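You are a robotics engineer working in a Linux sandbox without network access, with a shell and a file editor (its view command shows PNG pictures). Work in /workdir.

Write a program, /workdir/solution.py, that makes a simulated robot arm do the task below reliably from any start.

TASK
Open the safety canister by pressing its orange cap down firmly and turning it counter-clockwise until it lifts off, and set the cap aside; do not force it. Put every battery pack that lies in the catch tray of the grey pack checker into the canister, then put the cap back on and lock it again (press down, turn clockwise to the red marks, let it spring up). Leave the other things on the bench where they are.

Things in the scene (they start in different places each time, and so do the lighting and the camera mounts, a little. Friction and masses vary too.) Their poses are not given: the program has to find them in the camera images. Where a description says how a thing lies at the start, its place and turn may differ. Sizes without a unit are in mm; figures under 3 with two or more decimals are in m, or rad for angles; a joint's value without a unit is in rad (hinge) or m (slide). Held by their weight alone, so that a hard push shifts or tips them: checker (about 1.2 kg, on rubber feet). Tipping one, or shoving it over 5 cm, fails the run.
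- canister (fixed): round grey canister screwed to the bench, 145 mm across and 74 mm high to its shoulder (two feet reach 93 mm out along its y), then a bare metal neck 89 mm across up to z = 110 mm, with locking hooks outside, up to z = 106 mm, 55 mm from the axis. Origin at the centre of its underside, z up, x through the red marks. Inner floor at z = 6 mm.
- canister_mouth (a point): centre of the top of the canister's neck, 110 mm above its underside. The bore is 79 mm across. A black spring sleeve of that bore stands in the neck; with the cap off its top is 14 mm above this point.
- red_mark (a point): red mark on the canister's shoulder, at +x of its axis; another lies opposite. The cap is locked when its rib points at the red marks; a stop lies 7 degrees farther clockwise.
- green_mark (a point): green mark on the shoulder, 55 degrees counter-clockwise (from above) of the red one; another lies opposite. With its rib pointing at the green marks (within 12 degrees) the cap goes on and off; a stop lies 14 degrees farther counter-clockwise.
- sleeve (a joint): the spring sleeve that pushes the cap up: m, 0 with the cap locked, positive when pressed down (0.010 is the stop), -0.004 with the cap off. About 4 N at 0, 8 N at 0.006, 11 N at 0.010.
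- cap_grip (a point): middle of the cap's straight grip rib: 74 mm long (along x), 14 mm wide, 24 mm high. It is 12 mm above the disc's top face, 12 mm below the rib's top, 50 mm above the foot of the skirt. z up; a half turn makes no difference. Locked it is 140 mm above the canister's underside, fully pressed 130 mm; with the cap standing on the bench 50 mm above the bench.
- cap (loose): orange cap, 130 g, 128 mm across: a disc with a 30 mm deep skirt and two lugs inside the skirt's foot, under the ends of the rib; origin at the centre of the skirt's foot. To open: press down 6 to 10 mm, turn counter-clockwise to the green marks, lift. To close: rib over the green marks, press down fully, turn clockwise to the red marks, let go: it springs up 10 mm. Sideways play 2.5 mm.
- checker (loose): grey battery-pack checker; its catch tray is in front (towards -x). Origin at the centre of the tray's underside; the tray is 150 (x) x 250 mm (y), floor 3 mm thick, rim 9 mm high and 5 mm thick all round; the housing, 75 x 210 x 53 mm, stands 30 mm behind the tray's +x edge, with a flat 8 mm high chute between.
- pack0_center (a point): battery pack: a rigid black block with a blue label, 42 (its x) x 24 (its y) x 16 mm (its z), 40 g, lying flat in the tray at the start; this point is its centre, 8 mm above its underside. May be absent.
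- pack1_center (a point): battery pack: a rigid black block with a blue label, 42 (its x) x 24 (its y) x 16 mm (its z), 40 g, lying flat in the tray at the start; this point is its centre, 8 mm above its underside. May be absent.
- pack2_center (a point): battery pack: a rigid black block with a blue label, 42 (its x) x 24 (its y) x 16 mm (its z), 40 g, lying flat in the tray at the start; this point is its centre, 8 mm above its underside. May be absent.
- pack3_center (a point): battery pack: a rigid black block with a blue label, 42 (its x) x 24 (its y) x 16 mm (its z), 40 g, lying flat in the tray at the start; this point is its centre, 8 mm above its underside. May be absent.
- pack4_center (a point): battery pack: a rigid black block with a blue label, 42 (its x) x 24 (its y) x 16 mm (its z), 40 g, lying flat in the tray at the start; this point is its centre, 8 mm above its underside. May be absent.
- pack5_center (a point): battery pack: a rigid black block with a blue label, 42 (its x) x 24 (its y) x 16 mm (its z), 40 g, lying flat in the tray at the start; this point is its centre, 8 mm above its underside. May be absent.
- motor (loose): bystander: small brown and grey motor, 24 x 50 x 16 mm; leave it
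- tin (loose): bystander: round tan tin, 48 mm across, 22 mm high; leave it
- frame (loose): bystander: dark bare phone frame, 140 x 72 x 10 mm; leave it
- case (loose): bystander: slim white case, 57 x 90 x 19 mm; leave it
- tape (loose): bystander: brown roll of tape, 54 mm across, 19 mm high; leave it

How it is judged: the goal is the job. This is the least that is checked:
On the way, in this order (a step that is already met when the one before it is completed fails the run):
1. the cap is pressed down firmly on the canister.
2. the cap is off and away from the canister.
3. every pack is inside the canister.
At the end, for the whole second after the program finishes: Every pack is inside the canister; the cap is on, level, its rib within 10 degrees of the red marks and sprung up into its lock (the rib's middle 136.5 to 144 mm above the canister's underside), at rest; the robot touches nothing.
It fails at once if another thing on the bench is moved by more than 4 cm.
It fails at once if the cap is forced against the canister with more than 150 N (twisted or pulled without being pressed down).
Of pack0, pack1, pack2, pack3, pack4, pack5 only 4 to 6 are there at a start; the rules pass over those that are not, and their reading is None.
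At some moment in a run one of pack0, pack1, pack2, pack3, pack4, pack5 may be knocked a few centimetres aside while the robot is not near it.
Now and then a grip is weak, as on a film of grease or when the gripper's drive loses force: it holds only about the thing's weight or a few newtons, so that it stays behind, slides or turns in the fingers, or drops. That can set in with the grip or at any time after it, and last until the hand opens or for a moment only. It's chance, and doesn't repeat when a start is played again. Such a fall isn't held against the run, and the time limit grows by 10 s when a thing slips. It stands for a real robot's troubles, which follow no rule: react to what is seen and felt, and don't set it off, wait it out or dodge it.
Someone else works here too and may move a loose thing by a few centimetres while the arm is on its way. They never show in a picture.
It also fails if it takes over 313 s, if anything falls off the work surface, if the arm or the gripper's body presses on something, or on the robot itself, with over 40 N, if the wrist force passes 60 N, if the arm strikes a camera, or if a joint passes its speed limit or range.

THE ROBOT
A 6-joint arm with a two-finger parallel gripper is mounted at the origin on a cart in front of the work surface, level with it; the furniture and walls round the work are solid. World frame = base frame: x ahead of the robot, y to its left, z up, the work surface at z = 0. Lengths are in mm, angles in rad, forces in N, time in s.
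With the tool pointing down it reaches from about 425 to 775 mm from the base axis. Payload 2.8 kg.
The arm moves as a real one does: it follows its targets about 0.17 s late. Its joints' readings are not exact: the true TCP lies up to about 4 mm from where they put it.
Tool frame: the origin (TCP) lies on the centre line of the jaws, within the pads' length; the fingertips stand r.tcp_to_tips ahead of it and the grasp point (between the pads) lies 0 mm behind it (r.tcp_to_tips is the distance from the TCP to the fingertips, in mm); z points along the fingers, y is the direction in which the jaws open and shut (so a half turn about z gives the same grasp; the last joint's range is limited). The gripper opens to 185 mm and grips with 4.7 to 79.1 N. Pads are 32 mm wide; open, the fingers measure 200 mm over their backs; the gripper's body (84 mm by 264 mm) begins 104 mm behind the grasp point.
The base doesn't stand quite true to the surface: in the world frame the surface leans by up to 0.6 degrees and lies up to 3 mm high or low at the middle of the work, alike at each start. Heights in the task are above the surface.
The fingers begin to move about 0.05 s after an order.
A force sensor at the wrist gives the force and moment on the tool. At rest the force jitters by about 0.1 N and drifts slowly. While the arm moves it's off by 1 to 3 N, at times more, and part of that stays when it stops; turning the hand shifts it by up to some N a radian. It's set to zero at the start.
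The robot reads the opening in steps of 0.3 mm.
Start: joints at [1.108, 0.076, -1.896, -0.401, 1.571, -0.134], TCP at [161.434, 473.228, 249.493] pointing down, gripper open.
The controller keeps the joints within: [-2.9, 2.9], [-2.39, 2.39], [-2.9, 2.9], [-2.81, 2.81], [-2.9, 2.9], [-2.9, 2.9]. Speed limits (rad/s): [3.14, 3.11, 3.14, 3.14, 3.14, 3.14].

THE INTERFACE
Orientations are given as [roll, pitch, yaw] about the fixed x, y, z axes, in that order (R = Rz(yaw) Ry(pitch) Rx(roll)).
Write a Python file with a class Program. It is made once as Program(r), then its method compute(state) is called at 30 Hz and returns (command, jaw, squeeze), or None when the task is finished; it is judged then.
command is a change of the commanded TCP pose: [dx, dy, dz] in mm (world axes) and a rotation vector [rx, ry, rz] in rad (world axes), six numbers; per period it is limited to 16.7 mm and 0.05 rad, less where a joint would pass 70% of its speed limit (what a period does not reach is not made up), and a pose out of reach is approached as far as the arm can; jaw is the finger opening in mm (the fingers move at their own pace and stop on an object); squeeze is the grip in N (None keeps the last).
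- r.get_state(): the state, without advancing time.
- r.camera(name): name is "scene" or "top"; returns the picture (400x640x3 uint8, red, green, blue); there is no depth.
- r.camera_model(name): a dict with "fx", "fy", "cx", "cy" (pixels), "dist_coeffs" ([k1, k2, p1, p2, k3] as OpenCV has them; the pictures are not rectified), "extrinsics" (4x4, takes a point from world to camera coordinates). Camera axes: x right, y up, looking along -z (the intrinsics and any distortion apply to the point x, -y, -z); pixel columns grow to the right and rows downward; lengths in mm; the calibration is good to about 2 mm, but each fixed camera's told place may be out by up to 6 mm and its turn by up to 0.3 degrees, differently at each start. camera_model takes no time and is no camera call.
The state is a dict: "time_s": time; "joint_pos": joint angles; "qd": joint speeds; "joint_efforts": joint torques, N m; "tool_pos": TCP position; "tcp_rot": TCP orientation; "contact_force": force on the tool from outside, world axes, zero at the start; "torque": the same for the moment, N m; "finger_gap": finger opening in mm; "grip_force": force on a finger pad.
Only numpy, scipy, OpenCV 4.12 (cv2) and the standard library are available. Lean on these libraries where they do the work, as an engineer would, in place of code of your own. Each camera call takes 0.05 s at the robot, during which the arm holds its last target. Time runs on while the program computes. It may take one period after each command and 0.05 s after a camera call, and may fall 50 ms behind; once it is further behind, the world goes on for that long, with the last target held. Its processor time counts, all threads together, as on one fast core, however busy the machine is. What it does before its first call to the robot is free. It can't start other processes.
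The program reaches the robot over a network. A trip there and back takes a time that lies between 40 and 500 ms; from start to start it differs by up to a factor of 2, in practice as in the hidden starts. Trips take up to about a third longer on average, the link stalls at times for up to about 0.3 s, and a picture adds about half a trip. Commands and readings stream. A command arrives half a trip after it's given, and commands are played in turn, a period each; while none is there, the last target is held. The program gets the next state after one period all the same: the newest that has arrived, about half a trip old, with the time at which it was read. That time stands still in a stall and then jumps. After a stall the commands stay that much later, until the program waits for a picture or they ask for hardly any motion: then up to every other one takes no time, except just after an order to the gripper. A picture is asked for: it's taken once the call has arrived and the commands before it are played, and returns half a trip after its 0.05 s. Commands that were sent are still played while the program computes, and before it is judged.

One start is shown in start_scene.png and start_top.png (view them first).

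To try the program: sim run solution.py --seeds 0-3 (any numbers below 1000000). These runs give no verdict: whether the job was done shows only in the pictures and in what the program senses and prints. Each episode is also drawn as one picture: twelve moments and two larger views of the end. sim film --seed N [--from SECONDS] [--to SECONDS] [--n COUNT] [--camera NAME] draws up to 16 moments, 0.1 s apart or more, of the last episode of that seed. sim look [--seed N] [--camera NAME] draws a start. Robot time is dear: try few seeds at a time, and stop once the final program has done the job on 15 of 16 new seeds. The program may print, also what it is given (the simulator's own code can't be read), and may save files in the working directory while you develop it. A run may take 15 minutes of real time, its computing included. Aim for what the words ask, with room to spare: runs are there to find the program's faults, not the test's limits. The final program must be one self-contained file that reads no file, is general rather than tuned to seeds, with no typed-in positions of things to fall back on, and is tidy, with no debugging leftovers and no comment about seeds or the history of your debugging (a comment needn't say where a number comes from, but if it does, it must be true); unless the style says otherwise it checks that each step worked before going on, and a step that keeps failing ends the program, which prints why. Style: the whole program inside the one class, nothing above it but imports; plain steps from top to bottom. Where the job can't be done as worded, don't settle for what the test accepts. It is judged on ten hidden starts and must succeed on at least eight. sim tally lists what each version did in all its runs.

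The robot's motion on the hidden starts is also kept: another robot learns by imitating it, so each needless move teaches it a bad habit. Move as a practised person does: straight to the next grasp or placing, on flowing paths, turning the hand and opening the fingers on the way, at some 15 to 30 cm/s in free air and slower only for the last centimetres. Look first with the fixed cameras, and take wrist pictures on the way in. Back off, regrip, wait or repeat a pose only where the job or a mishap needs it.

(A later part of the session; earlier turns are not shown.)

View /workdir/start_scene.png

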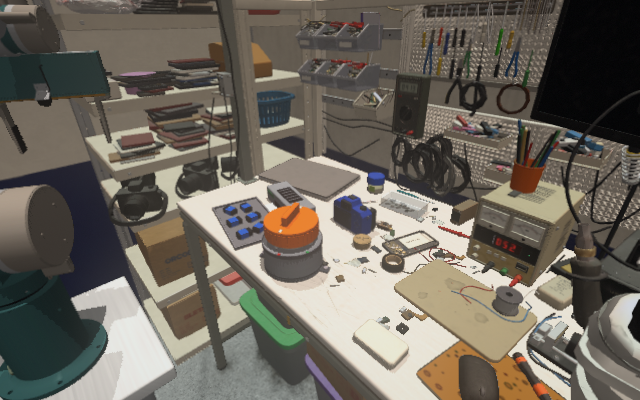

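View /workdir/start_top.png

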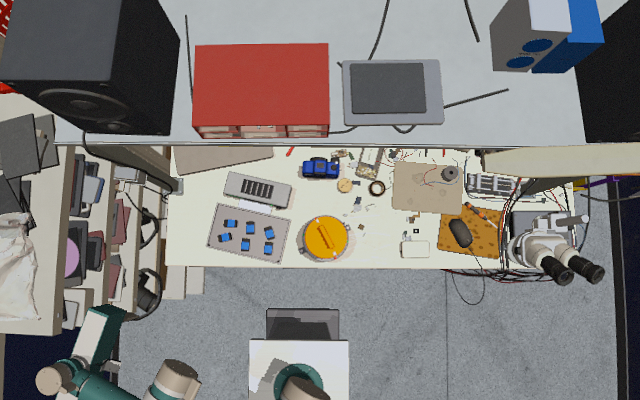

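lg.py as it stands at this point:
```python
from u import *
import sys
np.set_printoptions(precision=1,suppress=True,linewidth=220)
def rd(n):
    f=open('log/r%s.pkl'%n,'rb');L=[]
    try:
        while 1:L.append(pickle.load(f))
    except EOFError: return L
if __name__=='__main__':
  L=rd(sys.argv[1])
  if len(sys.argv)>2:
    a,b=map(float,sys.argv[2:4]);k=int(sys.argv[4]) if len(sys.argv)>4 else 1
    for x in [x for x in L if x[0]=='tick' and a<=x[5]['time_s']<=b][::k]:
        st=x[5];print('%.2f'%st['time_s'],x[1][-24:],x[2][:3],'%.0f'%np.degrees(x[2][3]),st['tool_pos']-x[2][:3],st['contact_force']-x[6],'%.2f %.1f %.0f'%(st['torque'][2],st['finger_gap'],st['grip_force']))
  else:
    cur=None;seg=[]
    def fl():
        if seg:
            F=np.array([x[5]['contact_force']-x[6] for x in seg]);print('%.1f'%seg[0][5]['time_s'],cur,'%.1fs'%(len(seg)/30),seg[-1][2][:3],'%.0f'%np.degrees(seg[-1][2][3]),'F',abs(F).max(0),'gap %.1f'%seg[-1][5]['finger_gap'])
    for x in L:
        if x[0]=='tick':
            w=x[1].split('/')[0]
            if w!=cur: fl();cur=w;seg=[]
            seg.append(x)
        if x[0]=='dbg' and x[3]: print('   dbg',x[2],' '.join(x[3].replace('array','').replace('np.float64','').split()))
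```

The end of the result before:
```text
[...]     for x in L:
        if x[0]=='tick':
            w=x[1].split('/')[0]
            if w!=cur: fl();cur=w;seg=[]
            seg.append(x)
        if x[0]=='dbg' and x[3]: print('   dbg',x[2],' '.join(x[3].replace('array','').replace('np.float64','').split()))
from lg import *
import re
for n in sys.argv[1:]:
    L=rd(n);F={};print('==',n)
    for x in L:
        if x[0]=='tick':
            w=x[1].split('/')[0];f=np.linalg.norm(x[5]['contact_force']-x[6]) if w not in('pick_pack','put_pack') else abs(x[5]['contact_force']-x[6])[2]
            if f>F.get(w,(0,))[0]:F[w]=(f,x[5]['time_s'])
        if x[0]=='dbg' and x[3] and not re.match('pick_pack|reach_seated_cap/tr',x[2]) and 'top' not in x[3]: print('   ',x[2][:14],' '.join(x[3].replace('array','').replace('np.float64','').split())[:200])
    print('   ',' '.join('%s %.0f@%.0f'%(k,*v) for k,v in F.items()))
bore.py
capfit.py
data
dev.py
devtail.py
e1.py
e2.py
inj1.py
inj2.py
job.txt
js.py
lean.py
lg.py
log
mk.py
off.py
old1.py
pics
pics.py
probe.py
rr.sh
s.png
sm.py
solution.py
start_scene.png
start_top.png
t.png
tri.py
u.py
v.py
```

```bash
cd /workdir && sed -n 826,955p solution.py; sed -n 1210,1250p solution.py
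```

```bash
cd /workdir && ls log; python3 lg.py 14 | head -30; python3 lg.py 20 | cut -c1-260; cat pics.py off.py u.py
```

```text
    def watch(self, limit, rising=False):
        """Raises a Mishap if the held thing is gone or, after easing off, if the hand has met something."""
        if self.held and self.state["finger_gap"] < self.held - 5:
            raise self.Slip("the load slipped out of the fingers")
        force = self.force()
        if rising and force[2] > 5:  # already on the way out of the contact
            return
        if abs(force[2]) > limit or np.linalg.norm(force) > limit + 10:
            away = 1.5 * force / np.linalg.norm(force)
            back = np.clip(self.state["tool_pos"] + away - self.pose[:3], -28, 28)
            for _ in range(3):
                yield self.pose + np.r_[back / 3, 0, 0, 0]
            raise self.Mishap("the hand met something")

    def creep(self, lowest, speed, force):
        """Goes straight down until the upward force is reached (true) or the lowest height (false).

        The target never runs far ahead of the arm, so that a stall of the link cannot build up force.
        """
        self.speed, lead = 0.0, 0.5 + 0.22 * speed
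        for _ in range(200):
            if self.force()[2] > force:
                return True
            if self.pose[2] < lowest:
                break
            slack = self.pose[2] - (self.state["tool_pos"][2] - lead)
            if slack < 0.05 and np.abs(self.state["qd"]).max() < 0.004:
                lead += 0.04  # to overcome the joints' friction
            yield self.moved(z=self.pose[2] - np.clip(slack, 0, speed * self.PERIOD))
        return False

    def close_on(self, widths, squeeze):
        """Shuts the fingers once the hand is there and checks that they hold a thing of one of the widths."""
        yield from self.arrive(3.0)
        opening = self.state["finger_gap"]
        self.jaw, self.squeeze = 0, squeeze
        for _ in range(30):
            before = self.state["finger_gap"]
            yield self.moved(z=self.pose[2] + 0.3 * (self.force()[2] > 8))  # off whatever the fingertips stand on
            gap = self.state["finger_gap"]
            if self.state["grip_force"] > 0.7 * squeeze and abs(gap - before) < 0.5 and gap < opening - 3:
                break
        width = min(widths, key=lambda w: abs(w - gap))
        if abs(gap - width) > 3.5:
            self.jaw = opening
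            raise self.Mishap(f"the fingers closed to {gap:.0f} mm")
        self.held = width

    def wait(self, seconds):
        for _ in range(round(seconds / self.PERIOD)):
            yield self.pose

    def arrive(self, tolerance):
        """Waits until the arm has caught up with its target."""
        for _ in range(45):
            lag = abs(self.half_turn(self.state["tcp_rot"][2] - self.pose[3]))
            if np.linalg.norm(self.state["tool_pos"] - self.pose[:3]) < tolerance and lag < 0.03:
                return
            yield self.pose

    def settle(self):
        """Waits until the arm is at rest."""
        yield from self.arrive(3.0)
        for _ in range(15):
            if np.abs(self.state["qd"]).max() < 0.012:
                return
            yield self.pose

    # ------------------------------------------------------------------ cameras

    def project(self, name, points):
        """Pixels of points given in the robot's coordinates."""
        m = self.models[name]
        e = np.asarray(m["extrinsics"])
        c = (np.asarray(points, float) + self.shift[name]) @ e[:3, :3].T + e[:3, 3]
        x, y = -c[..., 0] / c[..., 2], c[..., 1] / c[..., 2]
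        k1, k2, p1, p2, k3 = m["dist_coeffs"]
        rr = x * x + y * y
        k = 1 + rr * (k1 + rr * (k2 + rr * k3))
        u = x * k + 2 * p1 * x * y + p2 * (rr + 2 * x * x)
        v = y * k + 2 * p2 * x * y + p1 * (rr + 2 * y * y)
        return np.stack([m["fx"] * u + m["cx"], m["fy"] * v + m["cy"]], -1)

    def eye(self, name):
        return np.linalg.inv(self.models[name]["extrinsics"])[:3, 3] - self.shift[name]

    def sample(self, name, picture, points):
        """The picture's values at a two-dimensional array of points."""
        uv = self.project(name, points).astype(np.float32)
        return cv2.remap(picture.astype(np.float32), uv, None, cv2.INTER_LINEAR, borderMode=cv2.BORDER_REPLICATE)

    def plan_view(self, name, picture, z):
        """The picture redrawn on the map of the bench, true for things at height z."""
        return self.sample(name, picture, np.dstack([self.MAP, np.full(self.MAP.shape[:2], float(z))]))

    @staticmethod
    def axes(yaw):
        """Rows: the directions along and across a heading."""
        return np.array([[np.cos(yaw), np.sin(yaw)], [-np.sin(yaw), np.cos(yaw)]])

    @staticmethod
    def half_turn(angle):
        """The angle brought into -90..90 degrees."""
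        return (angle + np.pi / 2) % np.pi - np.pi / 2

    def box_distance(self, points, centre, yaw, half):
        """Signed distance in the plane from points to a rectangle."""
        d = np.abs((points - centre) @ self.axes(yaw).T) - half
        return np.linalg.norm(np.maximum(d, 0), axis=-1) + np.minimum(d.max(-1), 0)

    @staticmethod
    def orange(rgb):
        r, g, b = np.moveaxis(rgb.astype(np.float32), -1, 0)
        return (r - b > 0.5 * r) & (r > 70) & (g > 0.3 * r) & (g < 0.97 * r)

    @staticmethod
    def blue(rgb):
        """Where the colour is that of a pack's label."""
        r, g, b = np.moveaxis(rgb.astype(np.float32), -1, 0)
        return (b - r > 0.35 * b + 5) & (g - r > 0.25 * (b - r)) & (g < 0.85 * b)

    # ---- the cap

    def spot_cap(self, name, picture, foot, near=None):
        """Rough centre of the cap: the largest orange patch."""
        mask = self.orange(self.plan_view(name, picture, foot + 0.6 * self.DISC_TOP))
        score = ndimage.uniform_filter(ndimage.uniform_filter(mask.astype(np.float32), 30), 30)
        if near is not None:
            score *= np.linalg.norm(self.MAP - near[:2], axis=-1) < 90
        return np.r_[self.MAP[np.unravel_index(score.argmax(), score.shape)], foot]
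        big = 1 + np.flatnonzero(stats[1:, cv2.CC_STAT_AREA] > 0.25 * stats[1:, cv2.CC_STAT_AREA].max())
        bench = np.zeros(shade.shape, np.uint8)
        cv2.fillConvexPoly(bench, cv2.convexHull(cv2.findNonZero(np.isin(parts, big).astype(np.uint8))), 1)

        # Things are dark, coloured or patterned patches larger than the flat scraps that litter the bench.
        pattern = cv2.morphologyEx(shade, cv2.MORPH_BLACKHAT, np.ones((7, 7))) > 0.2
        reach = np.linalg.norm(self.MAP - canister, axis=-1)
        hidden = np.linalg.norm(self.MAP - (canister + 0.1 * (canister - self.eye("top")[:2])), axis=-1) < 76
        marked = ((shade < 0.45) | (tint > 0.17) | pattern) & ~hidden & (reach > 80)
        blobs = ndimage.binary_opening(ndimage.binary_closing(marked, np.ones((3, 3))), np.ones((2, 2)))
        _, parts, stats, _ = cv2.connectedComponentsWithStats(blobs.astype(np.uint8))
        things = blobs & (stats[parts, cv2.CC_STAT_AREA] * self.CELL ** 2 > 520)
        centre, yaw = self.tray
        edge = ndimage.distance_transform_edt(bench) * self.CELL
        room = np.minimum.reduce([
            ndimage.distance_transform_edt(~things) * self.CELL - 3,
            edge + 20,
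            self.box_distance(self.MAP, centre + 52.5 * self.axes(yaw)[0], yaw, [127.5, 125]),
            reach - 84,
        ])

        # The white case shows only by its outline, round a plain patch.
        radius = np.linalg.norm(self.MAP, axis=-1)
        usable = (radius > 440) & (radius < 740) & (self.MAP[..., 1] > -370) & (self.hand_room(self.MAP, 0.9) > 25)
        matters = ndimage.distance_transform_edt(~(usable & (room > 64))) * self.CELL < 110
        bare = matters & (room > 14) & (ndimage.uniform_filter(marked.astype(float), 15) < 0.03)
        *case, contrast = self.find_outline(self.plan_view("top", picture, 14), np.array([28.5, 45.0]), bare,
                                 np.radians(np.arange(0, 180, 8)))
        if contrast > 1.55:
            room = np.minimum(room, self.box_distance(self.MAP, *case, [28.5, 45]))
        room -= 64
        litter = ndimage.uniform_filter((marked & ~things).astype(float), 45)
        score = np.minimum(room, 8) + 0.5 * np.minimum(room, 20) + 0.3 * np.minimum(edge, 80)
        score -= 0.04 * reach + 60 * litter + 1000 * ~usable
        best = np.unravel_index(score.argmax(), score.shape)
        return self.MAP[best].copy(), room[best]
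```

```text
e1.pkl
r0.pkl
r1.pkl
r10.pkl
r12.pkl
r14.pkl
r17.pkl
r18.pkl
r2.pkl
r20.pkl
r21.pkl
r23.pkl
r3.pkl
r37.pkl
r5.pkl
r8.pkl
   dbg reach_seated_cap/travel ([(-6.707333430167167), (-6.3425708413124084)], [(-8.98471653100216), (-7.945335922819195)])
0.0 reach_seated_cap 4.7s [549.4 -52.3 128.9] -31 F [4.  2.3 5.2] gap 15.4
5.5 press_and_turn 2.0s [549.4 -52.3 131. ] 22 F [10.6  1.9 25.7] gap 13.8
   dbg set_cap_aside/wait (([ 1.48, -4.46]), (0.8369565217391305))
7.6 set_cap_aside 3.3s [ 446.2 -200.6   52.4] 22 F [ 7.7  5.2 15.5] gap 15.7
   dbg pick_pack/travel (([0.12, 0.12]), {'xy': ([473.01, 186.96]), 'yaw': (0.28011927324591673), 'slide': 0, 'span': 24.0, 'opening': 40.0, 'tips': 7.5, 'wall': 0.0, 'room': (19.672761021597157), 'wall_room': (121.24968197776894), 'hand_room': (140.27944409838378)}, (42.0, 24.0, 16.0), 3.0)
11.0 pick_pack 3.7s [473.  187.   19.8] 16 F [1.6 2.6 3. ] gap 23.9
14.9 put_pack 1.4s [535.9 -10.  175.4] 16 F [1.4 3.2 2.7] gap 30.5
16.3 let_go 0.1s [535.9 -10.  175.4] 16 F [0.7 1.4 1.5] gap 0.7
16.4 look_for_packs 1.6s [ 420.1 -161.3  184.9] 16 F [1.6 2.  3.1] gap 7.5
   dbg pick_pack/travel ([36, 3, 53], ([577.03, 93.03]))
   dbg pick_pack/travel (([-0.38, 0.12]), {'xy': ([492.79, 98.54]), 'yaw': (0.07916325949307959), 'slide': 0, 'span': 24.0, 'opening': 40.0, 'tips': 7.5, 'wall': 0.0, 'room': (20.89861972832411), 'wall_room': (53.501605438357785), 'hand_room': 50.0}, (42.0, 24.0, 16.0), 3.0)
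18.0 pick_pack 3.2s [492.8  98.5  19.3] 5 F [1.4 1.9 3.3] gap 23.9
21.7 put_pack 2.8s [549.4 -52.3  28.9] 5 F [1.4 2.7 3.1] gap 23.9
   dbg pick_pack/travel (([ 0.12, -0.12]), {'xy': ([504.96, 271.89]), 'yaw': (-0.10016372042461036), 'slide': 0, 'span': 24.0, 'opening': 40.0, 'tips': 7.5, 'wall': 0.0, 'room': (17.260832629888803), 'wall_room': (55.92703142417459), 'hand_room': (38.8962409890384)}, (42.0, 24.0, 16.0), 3.0)
24.5 pick_pack 3.7s [505.  271.9  20. ] -6 F [1.9 2.2 3.6] gap 23.9
28.6 put_pack 2.0s [549.4 -52.3 127.2] -6 F [1.9 2.2 2.8] gap 23.0
30.6 let_go 0.1s [549.4 -52.3 127.2] -6 F [0.7 1.7 2.5] gap 7.2
30.7 look_for_packs 1.8s [ 401.  -204.3  184.9] -6 F [1.5 2.2 3.9] gap 23.6
   dbg pick_pack/travel ([35, 5, 53], ([579.27, 94.07]))
   dbg pick_pack/travel (([0.38, 0.12]), {'xy': ([533.84, 198.39]), 'yaw': (-1.260985860692481), 'slide': 0, 'span': 24.0, 'opening': 40.0, 'tips': 7.5, 'wall': 0.0, 'room': (35.63459044055183), 'wall_room': (47.47543768840107), 'hand_room': (88.51632001663035)}, (42.0, 24.0, 16.0), 3.0)
32.6 pick_pack 3.7s [533.8 198.4  19.6] -72 F [2.1 2.9 2.6] gap 23.9
36.9 put_pack 3.0s [549.4 -52.3  40.4] -72 F [2.  4.1 3. ] gap 23.9
   dbg pick_pack/travel (([-0.12, -0.12]), {'xy': ([446.35, 250.5 ]), 'yaw': (-0.2952538136021726), 'slide': 0, 'span': 24.0, 'opening': 40.0, 'tips': (11.5), 'wall': 0.0, 'room': (106.69482561174986), 'wall_room': (114.99592291325143), 'hand_room': (71.1503476463529)}, (42.0, 24.0, 16.0), 3.0)
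39.8 pick_pack 3.8s [446.4 250.5  24.3] -17 F [3.1 3.8 3. ] gap 23.9
44.0 put_pack 2.2s [549.4 -52.3  95.7] -17 F [1.9 2.6 4.4] gap 23.9
46.2 let_go 0.1s [549.4 -52.3  95.7] -17 F [1.8 0.7 3.5] gap 7.2
46.4 look_for_packs 4.0s [ 389.7 -225.   184.9] -90 F [2.5 1.7 3.6] gap 23.6
   dbg pick_pack/travel (None, {'xy': ([579.74, 81.23]), 'yaw': (-1.3067342304616427), 'slide': 13, 'span': 42.0, 'opening': 58.0, 'tips': (11.5), 'wall': 0.0, 'room': (7.594876021136429), 'wall_room': (28.767653231530186), 'hand_room': 50.0}, (42.0, 16.0, 24.0), 3.0)
50.6 pick_pack 4.6s [579.7  81.2  22.8] -75 F [2.7 3.6 4.1] gap 42.0
   dbg reach_seated_cap/travel ([(0.241531870581887), (0.8302287348994503)], [(-1.62215281977798), (-0.9753721555074056)])
0.0 reach_seated_cap 4.4s [502.1 -14.  130.4] 2 F [7.  3.3 5.3] gap 15.4
5.3 press_and_turn 2.1s [502.1 -14.  131.7] 57 F [ 9.3  6.  26.2] gap 13.8
   dbg set_cap_aside/wait (([ 0.59, -4.27]), (0.9021739130434783))
7.5 set_cap_aside 3.2s [ 442.  -171.3   53.1] 57 F [ 6.3  4.8 16.1] gap 15.7
   dbg pick_pack/travel (([ 0.12, -0.12]), {'xy': ([507.58, 238.2 ]), 'yaw': (0.7960400977138591), 'slide': 0, 'span': 24.0, 'opening': 40.0, 'tips': 7.5, 'wall': 0.0, 'room': (29.1091827342589), 'wall_room': (42.18277961377912), 'hand_room': (117.350133786032
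10.8 pick_pack 3.8s [507.6 238.2  20. ] 46 F [5.6 4.6 2.6] gap 23.9
14.8 put_pack 1.3s [503.5  49.7 175.9] 46 F [2.  2.7 2.8] gap 20.3
16.1 let_go 0.1s [503.5  49.7 175.9] 46 F [1.6 1.2 0.4] gap 4.3
16.2 look_for_packs 1.3s [444.5 -70.4 185.4] 46 F [2.3 2.8 1.9] gap 19.4
   dbg pick_pack/travel ([37, 45, 79], ([593.31, 13.67]))
   dbg pick_pack/travel (([-0.38, 0.12]), {'xy': ([502.39, 170.71]), 'yaw': (-0.07330992139263359), 'slide': 0, 'span': 24.0, 'opening': 40.0, 'tips': 7.5, 'wall': 0.0, 'room': (29.99236511738665), 'wall_room': (60.06643902565254), 'hand_room': (79.42272253723
17.4 pick_pack 3.0s [502.4 170.7  19.7] -4 F [5.6 3.1 4.5] gap 23.9
21.0 put_pack 2.9s [502.1 -14.   29.4] -4 F [1.6 2.3 3.6] gap 23.9
   dbg pick_pack/travel (([-0.38, -0.12]), {'xy': ([435.21, 175.99]), 'yaw': (-0.11100182120987728), 'slide': 0, 'span': 24.0, 'opening': 40.0, 'tips': 7.5, 'wall': 0.0, 'room': (92.69045192378948), 'wall_room': (92.69045192378948), 'hand_room': (132.058665915
23.9 pick_pack 3.2s [435.2 176.   20.1] -6 F [1.6 2.7 4.1] gap 23.9
27.6 put_pack 1.5s [502.1 -14.  138.2] -6 F [6.1 2.  2.7] gap 20.3
29.1 let_go 0.1s [502.1 -14.  138.2] -6 F [1.1 1.9 2.8] gap 4.3
29.2 look_for_packs 2.4s [ 434.7 -116.5  185.4] -90 F [2.8 8.2 2.9] gap 19.4
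   dbg pick_pack/travel ([42, 28, 86], ([448.93, 105.53]))
   dbg pick_pack/travel (([0.62, 1.62]), {'xy': ([446.94, 107.43]), 'yaw': (0.03920114980468456), 'slide': 0, 'span': 16.0, 'opening': 32.0, 'tips': (11.5), 'wall': 0.0, 'room': (28.71230392194144), 'wall_room': (28.71230392194144), 'hand_room': 50.0}, (42.0, 
31.6 pick_pack 4.6s [446.9 107.4  23.7] 2 F [2.1 9.2 4.4] gap 23.9
36.8 put_pack 2.7s [502.1 -14.   47.9] 2 F [1.6 2.3 3.2] gap 23.9
   dbg pick_pack/settle/arrive (None, {'xy': ([596.01, 14.49]), 'yaw': (0.24418884994169437), 'slide': 7, 'span': 24.0, 'opening': 40.0, 'tips': (10.0), 'wall': 76.0, 'room': (5.414489009847287), 'wall_room': (5.414489009847287), 'hand_room': 50.0}, (42.0, 24.
39.5 pick_pack 4.2s [595.3  14.   28. ] 14 F [ 2.3  1.6 11.6] gap 40.0
44.1 let_go 0.1s [595.3  14.   28. ] 14 F [ 3.1  0.7 19.8] gap 40.0
44.2 look_for_packs 2.1s [440.2 -93.6 185.4] 14 F [ 3.1  4.7 24.1] gap 44.9
   dbg pick_pack/travel ([40, 21, 72], ([595.01, 11.9 ]))
   dbg pick_pack/travel (([ 0.12, -0.12]), {'xy': ([501.96, 321.02]), 'yaw': (1.2902970542030732), 'slide': 0, 'span': 24.0, 'opening': 50.08, 'tips': 7.5, 'wall': 0.0, 'room': (39.13574002664953), 'wall_room': (39.13574002664953), 'hand_room': (26.77685071619
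46.2 pick_pack 3.6s [502.  321.   20.4] 74 F [6.  2.9 2.4] gap 23.9
50.4 put_pack 2.2s [502.1 -14.  109.9] 74 F [1.6 3.5 3.2] gap 20.3
52.5 let_go 0.1s [502.1 -14.  109.9] 74 F [0.2 2.5 1.7] gap 4.3
52.6 look_for_packs 2.6s [ 401.  -204.3  185.4] 74 F [1.7 3.  1.9] gap 18.0
   dbg pick_pack/settle/arrive (None, {'xy': ([602.05, 27.98]), 'yaw': (1.303878229819335), 'slide': 19, 'span': 16.0, 'opening': 26.0, 'tips': (10.0), 'wall': 76.0, 'room': (5.4022298393013415), 'wall_room': (5.4022298393013415), 'hand_room': 50.0}, (42.0, 16
55.5 pick_pack 5.9s [601.7  27.7  31. ] 75 F [ 4.5  3.  23.5] gap 0.3
61.8 let_go 0.1s [601.7  27.7  31. ] 75 F [0.1 0.2 0.1] gap 0.3
61.9 look_for_packs 2.0s [444.5 -70.4 185.4] 75 F [1.7 1.7 3. ] gap 25.9
   dbg pick_pack/travel ([11, 19, 75], ([599.96, 9.69]))
   dbg pick_pack/settle/arrive (None, {'xy': ([612.67, 4.76]), 'yaw': (-0.2450709633376019), 'slide': 13, 'span': 42.0, 'opening': 58.0, 'tips': (10.0), 'wall': 76.0, 'room': (10.148754764033754), 'wall_room': (10.148754764033754), 'hand_room': 50.0}, (42.0, 2
63.9 pick_pack 5.2s [612.7   4.8  20.9] -14 F [8.3 3.7 1.9] gap 42.0
69.7 put_pack 3.4s [502.1 -14.   78.4] -14 F [2.5 1.8 2. ] gap 41.7
   dbg grip_loose_cap/travel (([-19.64, 22.78]), (0.9565217391304348))
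   dbg grip_loose_cap/travel (([-0.04, -0.06]), (0.9456521739130435))
73.1 grip_loose_cap 4.4s [ 440.  -171.3   51.6] 57 F [7.5 4.6 3.5] gap 14.1
   dbg line_up_cap/travel (([ 0.2 , -1.15, 1.18, 0. , 0. ]), (0.5815217391304348), (0.011083215385401112), ([1.22, 0.61, 0. , 0. , 0. ]))
78.1 line_up_cap 2.3s [502.5 -12.2 177.8] 57 F [2.2 2.5 3. ] gap 14.1
80.8 lower_cap 1.4s [502.5 -12.2 136.2] 57 F [1.4 0.6 3.1] gap 14.1
82.2 press_and_turn 2.9s [503.1 -13.7 132.7] 2 F [ 8.9  5.2 26.3] gap 13.8
85.1 let_cap_spring_up 1.5s [503.1 -13.7 214.4] 2 F [ 7.7  8.6 15.1] gap 36.1
   dbg end ([([501.36, -10.48, 90. , 0. , 0. ]), ([507.58, -0.94, 83. , 0. , 0. ])], (-1.0000000000000013))
   dbg end (([501.42, -13.53]), (0.4121146513895724), {'top': ([-1.09, -3.13, 0. ]), 'scene': ([ 3.4 , 4.88, -0. ])}, ([ 0.59, -4.27]), (([476.83, 250.44]), (0.03490658503988659)))
from lg import *
L=rd(sys.argv[1]);m=[x for x in L if x[0]=='models'][0][1];T=[]
for x in L:
    if x[0]=='pic' and x[1]=='top' and 'look_for' in x[4]:
        o=ortho(x[2],m['top'],16,380,700,-280,200,.75)[...,::-1].copy();cv2.putText(o,'%.1f'%(x[3]['time_s']),(5,25),0,.8,(0,0,255),2);T.append(o)
cv2.imwrite('t.png',grid(T[-12:],3))
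from u import *
import time
from solution import Program
np.set_printoptions(precision=1,suppress=True,linewidth=200)
class R:
    tcp_to_tips=11.
    def __init__(s,d):s.d=d
    def camera_model(s,n):return s.d[n+'_m']
    def get_state(s):return s.d['state']
    def camera(s,n):return s.d[n]
if __name__=='__main__':
  for k,d in enumerate(load()):
    t=time.time();p=Program(R(d));p.look_at_bench();t=time.time()-t
    sp,room=p.free_spot(d['top']);p.cap=np.r_[sp,0,0,0];p.pose=np.r_[sp,50,p.half_turn(p.red)+.96,0,0];o=[];tt=0
    while p.packs:
        t0=time.time();a,g=p.choose_grasp();tt=max(tt,time.time()-t0);p.packs=[q for q in p.packs if q is not a];p.pose=np.r_[p.canister,50,g['yaw'],0,0]
        o.append('%d/%d/%d%s%s%s'%(g['room'],g['hand_room'],g['opening'],' L' if g['span']>30 else '',' s%d'%g['slide'] if g['slide'] else '',' rim' if g['tips']>10 else ''))
    print(k,'%.2f %.2f'%(t,tt),sp,'%d'%room,o)
import pickle,cv2,numpy as np,glob
def load(): return [pickle.load(open(f,'rb')) for f in sorted(glob.glob('data/s*.pkl'))]
def proj(m,P):
    P=np.asarray(P,float);E=m['extrinsics'];c=P@E[:3,:3].T+E[:3,3]
    x=c[...,0]/-c[...,2];y=c[...,1]/c[...,2];k=1+m['dist_coeffs'][0]*(x*x+y*y)
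    return np.stack([m['fx']*x*k+m['cx'],m['fy']*y*k+m['cy']],-1)
def ortho(img,m,z,x0,x1,y0,y1,s):
    X,Y=np.meshgrid(np.arange(x1,x0,-s),np.arange(y1,y0,-s),indexing='ij')
    p=proj(m,np.stack([X,Y,X*0+z],-1)).astype(np.float32)
    return cv2.remap(img,p[...,0],p[...,1],cv2.INTER_CUBIC)
def grid(T,c):
    while len(T)%c: T.append(T[0]*0)
    return np.vstack([np.hstack(T[i:i+c]) for i in range(0,len(T),c)])
```

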